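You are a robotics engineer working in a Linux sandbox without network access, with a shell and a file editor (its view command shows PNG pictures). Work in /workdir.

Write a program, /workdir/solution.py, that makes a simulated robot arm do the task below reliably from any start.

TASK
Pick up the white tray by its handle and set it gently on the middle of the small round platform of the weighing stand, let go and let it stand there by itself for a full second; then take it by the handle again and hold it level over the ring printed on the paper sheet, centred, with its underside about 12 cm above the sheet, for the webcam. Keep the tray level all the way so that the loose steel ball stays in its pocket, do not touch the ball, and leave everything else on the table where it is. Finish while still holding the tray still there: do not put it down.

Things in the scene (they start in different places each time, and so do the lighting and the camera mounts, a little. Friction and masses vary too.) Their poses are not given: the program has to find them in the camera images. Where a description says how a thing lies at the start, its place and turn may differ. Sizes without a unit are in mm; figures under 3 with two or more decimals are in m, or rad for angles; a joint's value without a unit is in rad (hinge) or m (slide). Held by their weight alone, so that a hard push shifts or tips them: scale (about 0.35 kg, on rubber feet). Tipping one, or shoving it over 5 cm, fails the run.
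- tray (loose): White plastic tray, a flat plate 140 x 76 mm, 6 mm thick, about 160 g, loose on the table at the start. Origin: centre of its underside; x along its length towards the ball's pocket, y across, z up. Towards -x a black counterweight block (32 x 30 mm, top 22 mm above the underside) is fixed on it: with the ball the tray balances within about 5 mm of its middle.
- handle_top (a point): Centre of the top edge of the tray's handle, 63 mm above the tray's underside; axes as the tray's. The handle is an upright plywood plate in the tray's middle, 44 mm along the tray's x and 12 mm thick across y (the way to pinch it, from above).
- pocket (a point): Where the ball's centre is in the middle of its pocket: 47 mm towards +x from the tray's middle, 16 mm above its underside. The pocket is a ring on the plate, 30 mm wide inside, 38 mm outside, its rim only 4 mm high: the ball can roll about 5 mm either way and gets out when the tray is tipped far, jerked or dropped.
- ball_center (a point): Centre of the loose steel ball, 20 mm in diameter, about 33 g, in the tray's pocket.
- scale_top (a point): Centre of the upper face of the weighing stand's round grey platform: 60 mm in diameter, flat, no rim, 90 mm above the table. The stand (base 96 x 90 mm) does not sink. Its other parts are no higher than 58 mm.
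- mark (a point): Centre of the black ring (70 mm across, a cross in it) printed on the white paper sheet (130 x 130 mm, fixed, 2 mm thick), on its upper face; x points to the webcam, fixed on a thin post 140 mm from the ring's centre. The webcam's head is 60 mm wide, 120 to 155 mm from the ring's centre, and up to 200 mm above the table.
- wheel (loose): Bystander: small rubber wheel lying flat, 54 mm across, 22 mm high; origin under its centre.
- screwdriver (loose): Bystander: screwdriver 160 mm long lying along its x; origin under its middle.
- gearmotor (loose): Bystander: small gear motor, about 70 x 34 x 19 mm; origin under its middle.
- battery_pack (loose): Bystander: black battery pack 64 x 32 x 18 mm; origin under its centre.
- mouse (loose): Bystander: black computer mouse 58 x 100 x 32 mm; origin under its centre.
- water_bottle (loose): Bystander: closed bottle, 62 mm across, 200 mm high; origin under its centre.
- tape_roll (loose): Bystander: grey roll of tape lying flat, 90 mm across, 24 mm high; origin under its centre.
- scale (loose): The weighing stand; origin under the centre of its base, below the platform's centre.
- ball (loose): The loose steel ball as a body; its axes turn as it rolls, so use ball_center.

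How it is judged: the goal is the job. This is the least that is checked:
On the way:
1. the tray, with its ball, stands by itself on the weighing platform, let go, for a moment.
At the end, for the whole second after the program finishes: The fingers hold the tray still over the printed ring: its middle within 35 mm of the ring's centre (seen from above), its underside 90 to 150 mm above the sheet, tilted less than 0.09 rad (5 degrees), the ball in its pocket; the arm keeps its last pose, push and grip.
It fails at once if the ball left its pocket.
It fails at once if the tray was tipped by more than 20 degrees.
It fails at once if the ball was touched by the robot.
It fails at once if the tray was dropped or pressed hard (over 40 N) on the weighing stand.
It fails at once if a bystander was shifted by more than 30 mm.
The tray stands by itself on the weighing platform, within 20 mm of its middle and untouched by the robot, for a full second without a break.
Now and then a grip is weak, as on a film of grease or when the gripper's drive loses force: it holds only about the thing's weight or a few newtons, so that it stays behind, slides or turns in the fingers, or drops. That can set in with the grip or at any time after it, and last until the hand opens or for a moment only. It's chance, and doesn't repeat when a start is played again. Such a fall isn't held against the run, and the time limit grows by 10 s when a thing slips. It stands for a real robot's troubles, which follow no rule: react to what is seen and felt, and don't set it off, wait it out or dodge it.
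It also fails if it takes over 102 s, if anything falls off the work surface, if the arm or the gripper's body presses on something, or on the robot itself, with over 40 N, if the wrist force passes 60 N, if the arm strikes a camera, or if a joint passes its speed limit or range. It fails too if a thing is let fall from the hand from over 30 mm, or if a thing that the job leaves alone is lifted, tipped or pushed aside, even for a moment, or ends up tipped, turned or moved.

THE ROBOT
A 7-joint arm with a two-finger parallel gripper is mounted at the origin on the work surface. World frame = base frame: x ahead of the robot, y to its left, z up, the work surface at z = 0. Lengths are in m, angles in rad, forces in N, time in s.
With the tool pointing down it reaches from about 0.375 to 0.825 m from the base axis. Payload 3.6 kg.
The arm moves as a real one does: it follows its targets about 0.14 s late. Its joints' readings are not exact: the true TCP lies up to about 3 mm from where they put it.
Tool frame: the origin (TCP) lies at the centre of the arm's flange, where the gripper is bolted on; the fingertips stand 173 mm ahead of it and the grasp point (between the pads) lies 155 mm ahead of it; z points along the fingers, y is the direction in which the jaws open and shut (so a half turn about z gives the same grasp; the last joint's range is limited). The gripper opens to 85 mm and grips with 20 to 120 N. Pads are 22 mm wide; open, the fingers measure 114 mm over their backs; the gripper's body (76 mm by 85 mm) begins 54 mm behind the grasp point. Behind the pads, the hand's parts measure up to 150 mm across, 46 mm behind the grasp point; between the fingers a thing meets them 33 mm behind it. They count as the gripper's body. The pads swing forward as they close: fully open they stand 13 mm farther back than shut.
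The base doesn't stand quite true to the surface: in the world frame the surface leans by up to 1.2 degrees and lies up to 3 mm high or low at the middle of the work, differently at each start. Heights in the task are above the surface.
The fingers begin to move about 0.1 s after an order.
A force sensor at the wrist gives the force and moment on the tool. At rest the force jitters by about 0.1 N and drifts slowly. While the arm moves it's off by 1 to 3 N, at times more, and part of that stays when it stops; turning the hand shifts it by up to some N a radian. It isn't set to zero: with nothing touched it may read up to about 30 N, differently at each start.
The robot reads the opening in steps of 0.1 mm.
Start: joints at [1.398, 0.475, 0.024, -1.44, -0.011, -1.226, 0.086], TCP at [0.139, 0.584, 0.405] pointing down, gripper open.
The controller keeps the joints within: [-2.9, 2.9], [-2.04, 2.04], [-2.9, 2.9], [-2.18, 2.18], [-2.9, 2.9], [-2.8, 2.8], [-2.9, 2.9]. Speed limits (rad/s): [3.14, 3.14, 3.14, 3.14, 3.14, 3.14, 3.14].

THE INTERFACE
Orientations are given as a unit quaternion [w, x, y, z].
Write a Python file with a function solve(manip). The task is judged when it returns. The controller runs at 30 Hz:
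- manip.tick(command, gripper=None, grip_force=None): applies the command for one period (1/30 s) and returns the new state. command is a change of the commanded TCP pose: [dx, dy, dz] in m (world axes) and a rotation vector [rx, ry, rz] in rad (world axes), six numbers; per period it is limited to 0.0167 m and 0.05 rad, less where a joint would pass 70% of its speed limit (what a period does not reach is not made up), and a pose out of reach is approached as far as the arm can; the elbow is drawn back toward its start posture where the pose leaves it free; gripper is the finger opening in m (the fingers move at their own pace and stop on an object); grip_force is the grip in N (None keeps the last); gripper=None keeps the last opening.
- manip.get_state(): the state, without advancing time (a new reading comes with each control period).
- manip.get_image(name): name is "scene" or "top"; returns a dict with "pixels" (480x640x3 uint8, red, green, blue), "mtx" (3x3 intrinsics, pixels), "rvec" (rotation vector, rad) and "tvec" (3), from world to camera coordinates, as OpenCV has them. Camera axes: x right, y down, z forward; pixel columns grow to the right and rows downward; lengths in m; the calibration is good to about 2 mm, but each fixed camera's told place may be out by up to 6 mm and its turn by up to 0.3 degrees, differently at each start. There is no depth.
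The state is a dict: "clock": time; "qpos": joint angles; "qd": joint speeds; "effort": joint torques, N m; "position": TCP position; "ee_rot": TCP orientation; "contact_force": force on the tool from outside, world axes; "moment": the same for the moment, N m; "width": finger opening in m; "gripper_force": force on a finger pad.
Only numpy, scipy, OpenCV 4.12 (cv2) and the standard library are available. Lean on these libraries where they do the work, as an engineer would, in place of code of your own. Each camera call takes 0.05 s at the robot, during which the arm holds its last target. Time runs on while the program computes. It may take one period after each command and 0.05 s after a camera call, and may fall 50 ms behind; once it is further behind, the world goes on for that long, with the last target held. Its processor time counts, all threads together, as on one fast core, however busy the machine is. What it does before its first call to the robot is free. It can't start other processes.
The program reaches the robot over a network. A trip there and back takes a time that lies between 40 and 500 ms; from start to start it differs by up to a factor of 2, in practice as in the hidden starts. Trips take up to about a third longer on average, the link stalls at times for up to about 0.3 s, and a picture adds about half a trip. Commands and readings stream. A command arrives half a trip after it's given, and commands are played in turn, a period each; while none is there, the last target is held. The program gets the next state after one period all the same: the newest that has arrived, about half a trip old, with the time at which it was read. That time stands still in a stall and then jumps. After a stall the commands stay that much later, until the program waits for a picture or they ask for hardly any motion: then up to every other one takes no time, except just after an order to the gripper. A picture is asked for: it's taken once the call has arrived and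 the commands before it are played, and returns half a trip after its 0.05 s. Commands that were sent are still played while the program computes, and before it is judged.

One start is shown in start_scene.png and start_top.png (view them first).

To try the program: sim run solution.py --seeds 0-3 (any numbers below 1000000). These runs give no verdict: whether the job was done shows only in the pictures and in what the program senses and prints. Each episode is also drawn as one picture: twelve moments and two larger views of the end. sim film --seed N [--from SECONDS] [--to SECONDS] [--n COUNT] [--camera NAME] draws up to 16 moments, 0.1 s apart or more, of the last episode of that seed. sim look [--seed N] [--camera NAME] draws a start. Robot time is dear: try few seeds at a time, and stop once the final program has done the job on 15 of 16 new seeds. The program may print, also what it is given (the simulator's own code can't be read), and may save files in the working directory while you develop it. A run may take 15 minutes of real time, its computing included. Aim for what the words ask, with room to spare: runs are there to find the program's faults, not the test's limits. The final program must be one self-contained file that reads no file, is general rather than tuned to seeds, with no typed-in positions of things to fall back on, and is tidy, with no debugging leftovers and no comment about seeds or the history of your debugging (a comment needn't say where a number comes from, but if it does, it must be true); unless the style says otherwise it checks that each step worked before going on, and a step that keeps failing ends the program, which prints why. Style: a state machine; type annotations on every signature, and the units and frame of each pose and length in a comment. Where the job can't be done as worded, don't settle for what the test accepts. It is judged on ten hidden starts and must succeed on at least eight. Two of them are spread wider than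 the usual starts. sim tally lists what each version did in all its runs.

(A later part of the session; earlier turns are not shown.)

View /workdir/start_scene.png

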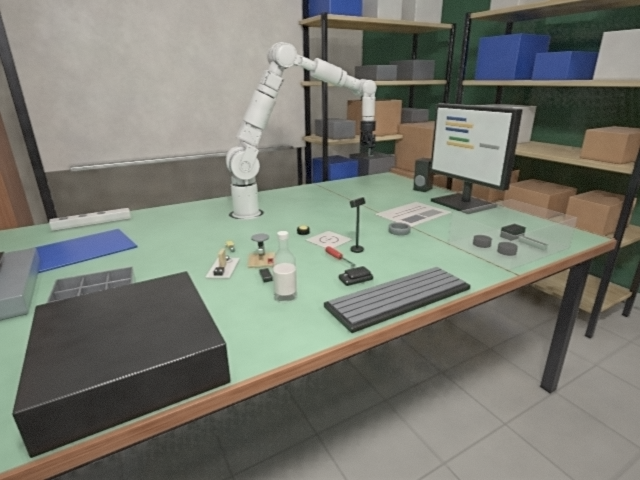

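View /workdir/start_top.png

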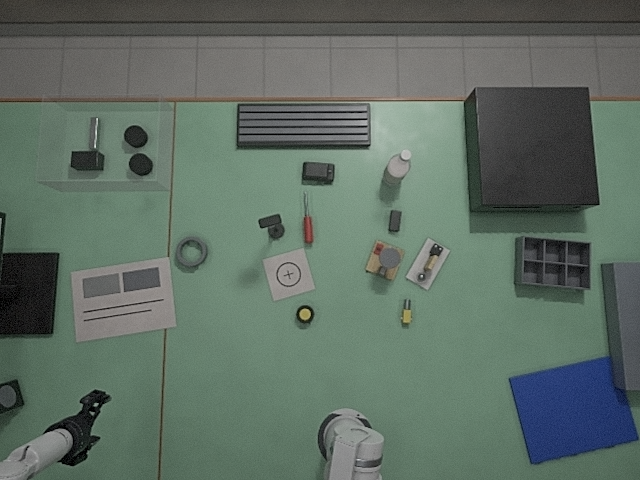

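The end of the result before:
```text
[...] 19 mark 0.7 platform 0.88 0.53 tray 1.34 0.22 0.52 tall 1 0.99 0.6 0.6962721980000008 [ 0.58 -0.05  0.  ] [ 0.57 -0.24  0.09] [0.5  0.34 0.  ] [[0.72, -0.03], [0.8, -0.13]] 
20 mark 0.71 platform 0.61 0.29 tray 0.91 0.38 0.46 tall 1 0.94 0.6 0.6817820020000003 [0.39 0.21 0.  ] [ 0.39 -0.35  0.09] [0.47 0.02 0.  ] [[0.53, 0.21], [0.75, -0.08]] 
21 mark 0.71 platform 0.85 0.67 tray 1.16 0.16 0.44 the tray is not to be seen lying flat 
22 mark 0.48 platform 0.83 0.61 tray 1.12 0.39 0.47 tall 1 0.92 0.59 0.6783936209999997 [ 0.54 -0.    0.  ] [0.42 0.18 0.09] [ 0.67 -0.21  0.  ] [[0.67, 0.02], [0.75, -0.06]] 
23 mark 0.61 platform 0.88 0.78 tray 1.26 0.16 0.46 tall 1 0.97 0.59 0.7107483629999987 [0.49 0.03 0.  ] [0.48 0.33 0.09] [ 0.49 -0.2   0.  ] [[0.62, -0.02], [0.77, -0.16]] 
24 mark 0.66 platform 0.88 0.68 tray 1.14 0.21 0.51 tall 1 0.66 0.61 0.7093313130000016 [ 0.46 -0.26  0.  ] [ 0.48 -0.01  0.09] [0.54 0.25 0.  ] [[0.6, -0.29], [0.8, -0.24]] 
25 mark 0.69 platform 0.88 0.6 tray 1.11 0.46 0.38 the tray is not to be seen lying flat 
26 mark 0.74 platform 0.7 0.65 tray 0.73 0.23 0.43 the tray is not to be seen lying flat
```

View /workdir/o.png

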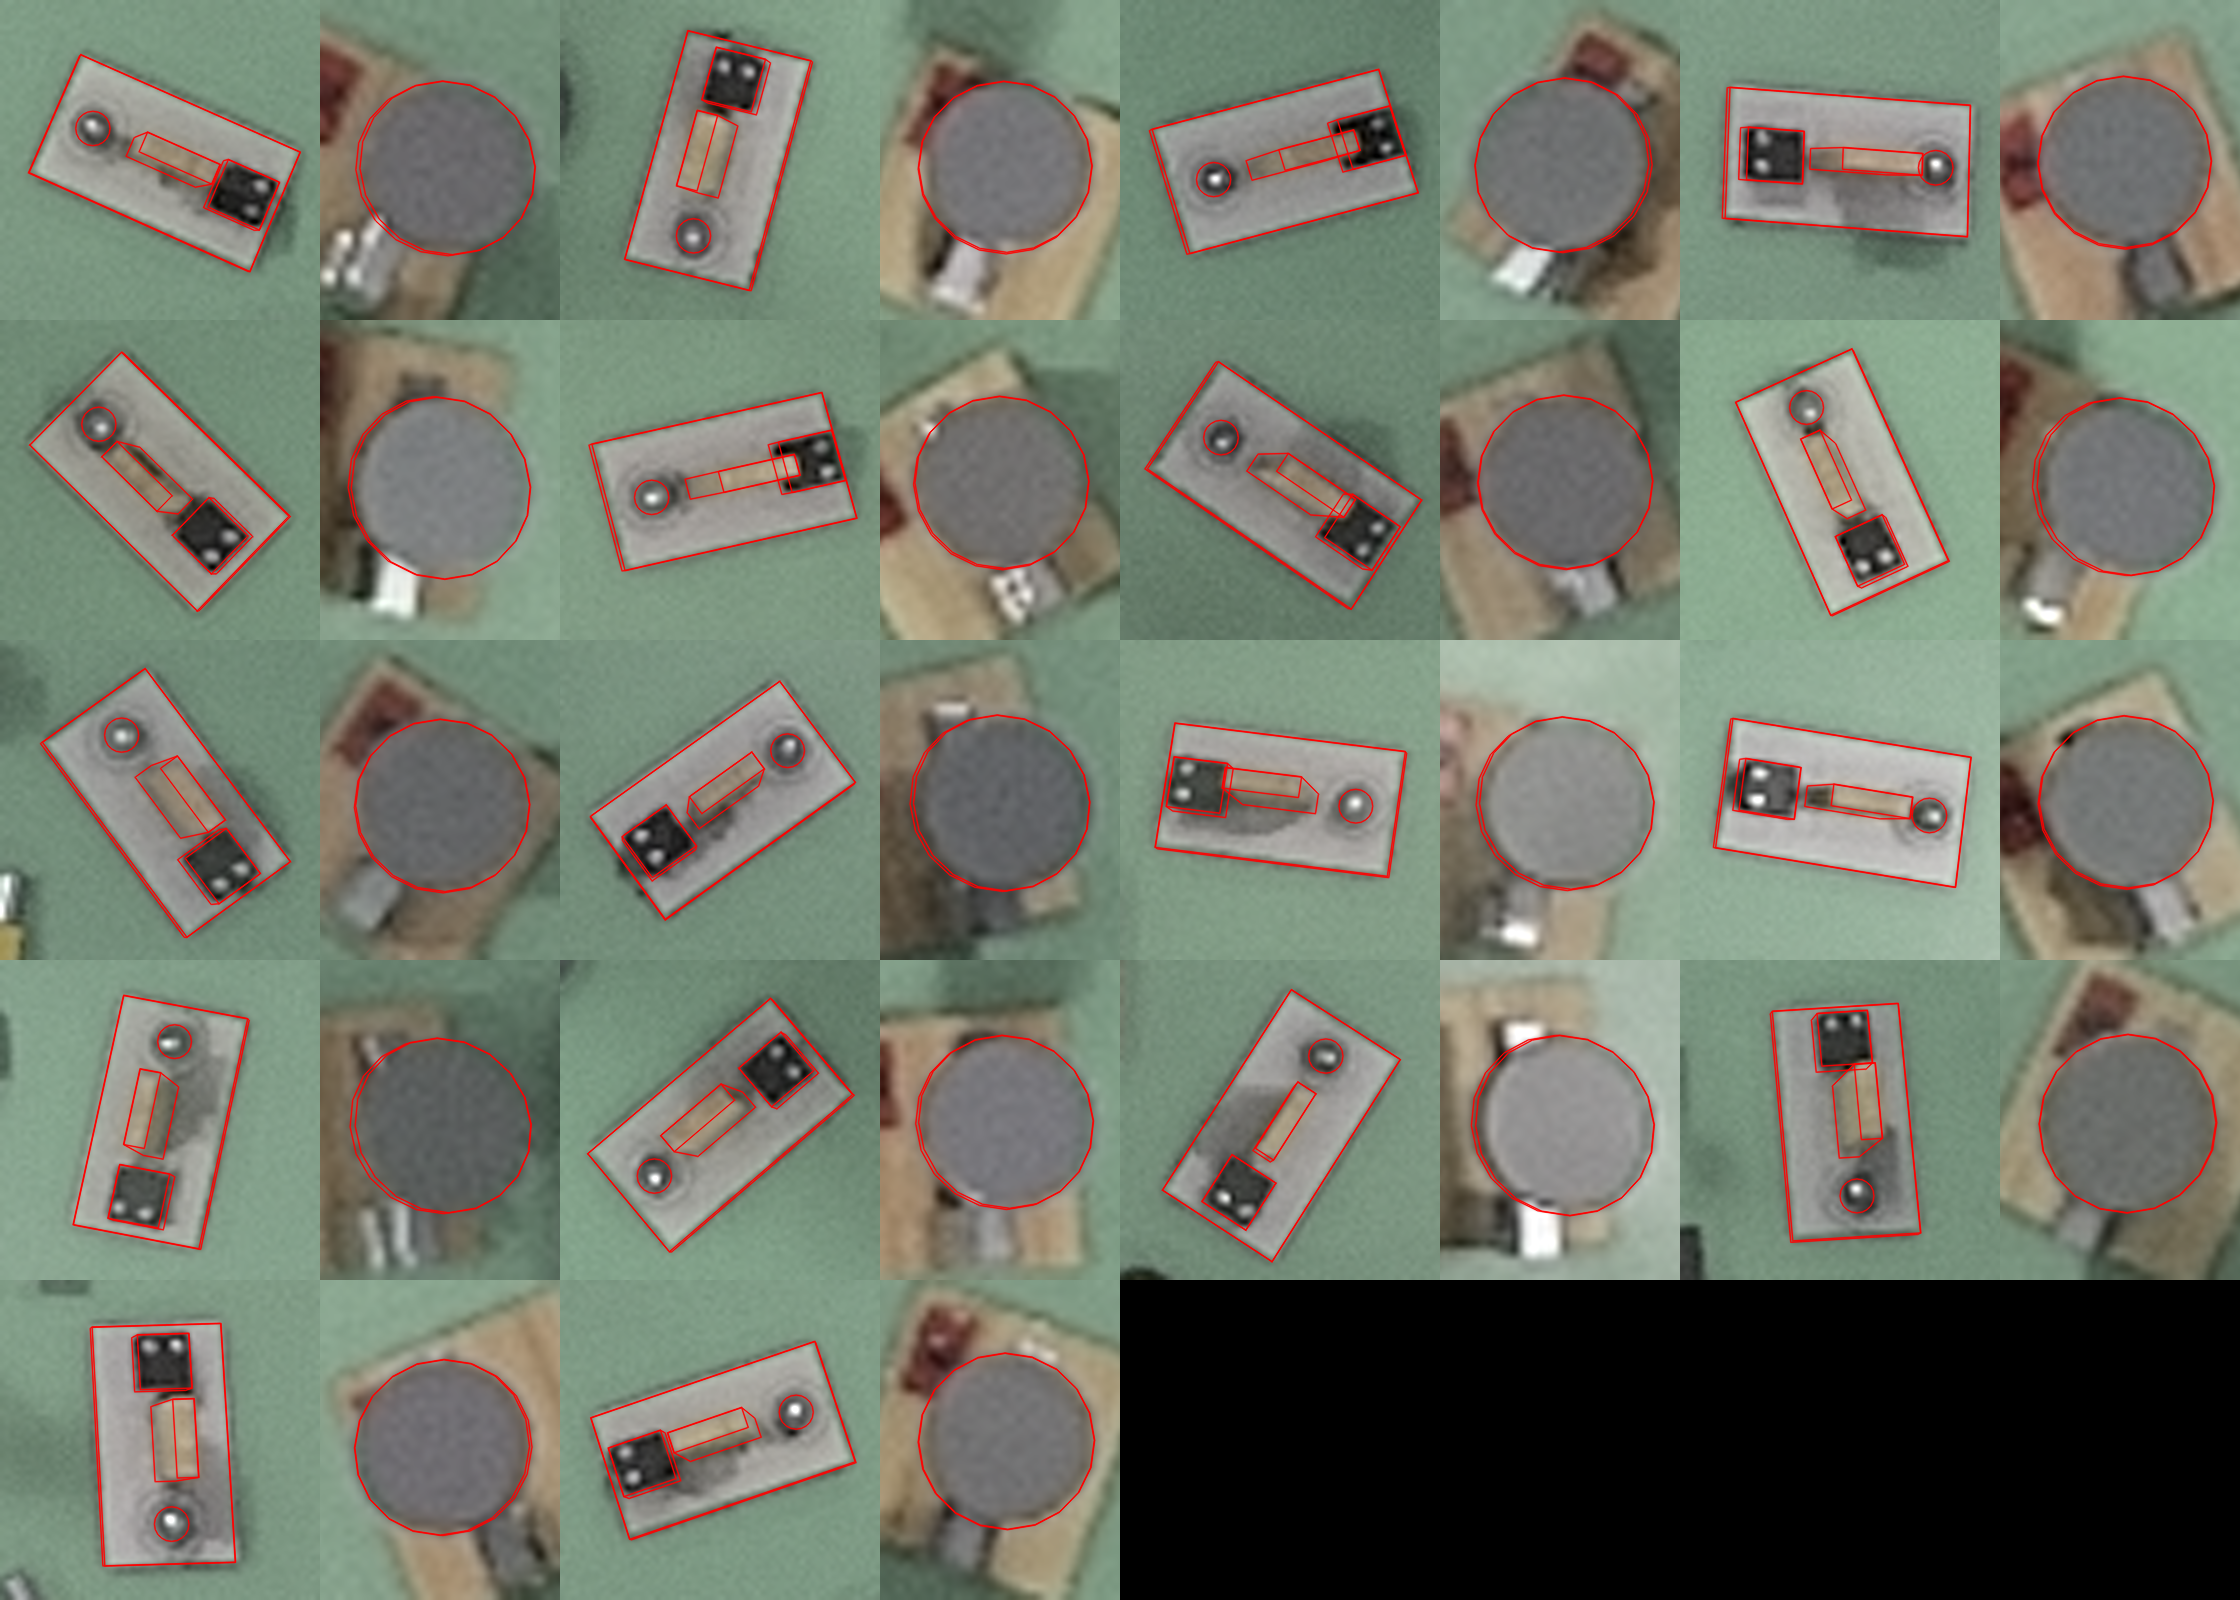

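```bash
cd /workdir; sed -i 's/score < 0.45/score < 0.25/' p1.py; cat > t2.py <<'E'
from t1 import *
import p1
p1.print=lambda *a:None
res=[];ims=[]
for i in list(range(1,9))+list(range(11,27)):
    v=mk(d,cv2.imread('pics/look_%d.png'%i)[...,::-1]);f=Finder(v);t=f.tray()
    def draw(x):
        P=flat_pose((x[0],x[1],0),x[2]);m=tray_model(P,v)
        b=P.apply(box((x[3]-.016,-.015,.006),(x[3]+.016,.015,.022)))
        sc=[P.apply(circle(np.array([x[4],s*x[5],.023]),.003)) for s in(-1,1)]
        h=P.apply(box(*HANDLE))
        return m[:2]+[b,b[1::2]]+sc+[P.apply(BALL) + circle(np.zeros(3), BALL_RADIUS) @ v.rotation,h,h[1::2]]
    x,s=fit_model(v,draw,[(*t.position[:2],t.yaw,-.048,-.054,.008)],(.002,.002,.03,.002,.002,.002))
    res.append(np.r_[x[3:]*1000,s])
    b=(np.minimum.reduce([f.band_mean(f.white, z, 0.0, radius) for z, radius in ((0.04, 0.024), (0.11, 0.024), (TALLEST, 0.011))])- f.band_mean(f.white, 0.09, 0.060, 0.075))
    ims.append(np.uint8(np.clip(b,0,1)*255)[::-1,::-1])
print(np.round(res,2),np.median(res,0))
cv2.imwrite('o.png',np.vstack([np.hstack(ims[i:i+4]) for i in range(0,24,4)]))
E
OMP_NUM_THREADS=1 python3 t2.py
cat > t3.py <<'E'
from t1 import *
import p1
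p1.print=lambda *a:None
log,pics=pickle.load(open('data/h.pkl','rb'))
sets=[(x['top'][0],x['scene'][0]) for x in (pickle.load(open(f,'rb')) for f in sorted(glob.glob('data/c*')))]+[pics[0][:2]]
out=[]
for a,b in sets:
    a,b=mk(a),mk(b);f=Finder(a);m=f.mark();p=f.platform();t=f.tray()
    for name,c,dr in (('tray',t.position,lambda o:tray_model(t.moved(o),b)),('plat',p,lambda o:platform_model(p+o)),('mark',m.position,lambda o:sheet_model(m.moved(o)))):
        ray=(a.origin-c)/(a.origin-c)[2];side=b.rotation[0]
        t0=time.process_time()
        x,s=fit_model(b,lambda x:dr(x[0]*ray+x[1]*side),itertools.product(np.arange(-.018,.019,.003),np.arange(-.012,.013,.004)),(.002,.002))
        print(name,(x*1000).round(1),round(s,2),time.process_time()-t0)
        out.append(overlay(b,dr(x[0]*ray+x[1]*side),c,64,8))
for k in (3,6,7):
    s=pics[k][2];H=Pose(s['position'],Rotation.from_quat(s['ee_rot'],scalar_first=True))
    for im,e in zip(pics[k][:2],pics[0][:2]):
        v=mk(im);ax=v.rotation[:2]
        x,sc=fit_model(v,lambda x:fingertip_model(H.moved(x@ax),v),itertools.product(np.arange(-.012,.013,.003),repeat=2),(.002,.002),mk(e),lambda x:H.moved(x@ax).apply(box((-.011,-.008,.173-.02),(.011,.008,.173))))
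        print(k,(x*1000).round(1),sc);out.append(overlay(v,fingertip_model(H.moved(x@ax),v),H.apply(UP*.173),32,16))
cv2.imwrite('o2.png',np.vstack([np.hstack(out[i:i+3]) for i in range(0,len(out),3)])[...,::-1])
E
OMP_NUM_THREADS=1 python3 t3.py
```

View /workdir/o.png

View /workdir/o2.png

```text
[[-48.83 -54.99   8.21   0.41]
 [-46.61 -54.15   7.97   0.69]
 [-45.86 -52.88   7.5    0.64]
 [-46.15 -53.07   7.49   0.77]
 [-45.73 -54.26   7.81   0.4 ]
 [-47.49 -54.59   7.53   0.55]
 [-44.6  -54.46   7.71   0.66]
 [-46.04 -53.63   7.57   0.72]
 [-43.61 -51.86   7.57   0.7 ]
 [-44.55 -53.43   7.28   0.75]
 [-47.48 -54.15   7.8    0.45]
 [-45.91 -54.08   7.61   0.66]
 [-48.36 -54.47   7.68   0.58]
 [-46.22 -53.9    7.49   0.56]
 [-49.82 -54.36   7.75   0.72]
 [-45.16 -54.96   7.43   0.52]
 [-46.88 -53.87   7.84   0.57]
 [-46.93 -54.06   7.27   0.52]
 [-47.44 -53.82   7.79   0.51]
 [-44.72 -54.96   7.34   0.54]
 [-45.38 -54.88   7.76   0.54]
 [-46.31 -54.08   7.56   0.55]
 [-44.21 -53.98   7.78   0.45]
 [-46.79 -53.81   7.83   0.49]] [-46.18504172 -54.08110649   7.64604045   0.55416464]
tray [ 19.1 -18.3] 0.31 0.13804483299999992
plat [11.9 -3.6] 0.63 0.04307525699999992
mark [19.6 -2.2] 0.25 0.070061347
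tray [-7.7 -6.6] 0.62 0.11457523399999991
plat [-5.6 -8.8] 0.63 0.044413646999999834
mark [-2.1 -5. ] 0.4 0.06825071700000018
tray [-8.3  1.2] 0.69 0.10511993099999994
plat [18.8 -4.5] 0.75 0.054180560999999905
mark [-7.   0.3] 0.63 0.06530188499999978
3 [-0.5  4.5] 0.3198111994578171
3 [-1.9  1.6] 0.803181887040306
6 [-0.2 -5.9] 0.5631205457438442
6 [-5.2 -2.4] 0.7063931646886166
7 [7.  1.6] 0.6675356408795174
7 [ 0.5 -5.2] 0.6799536891212997
```

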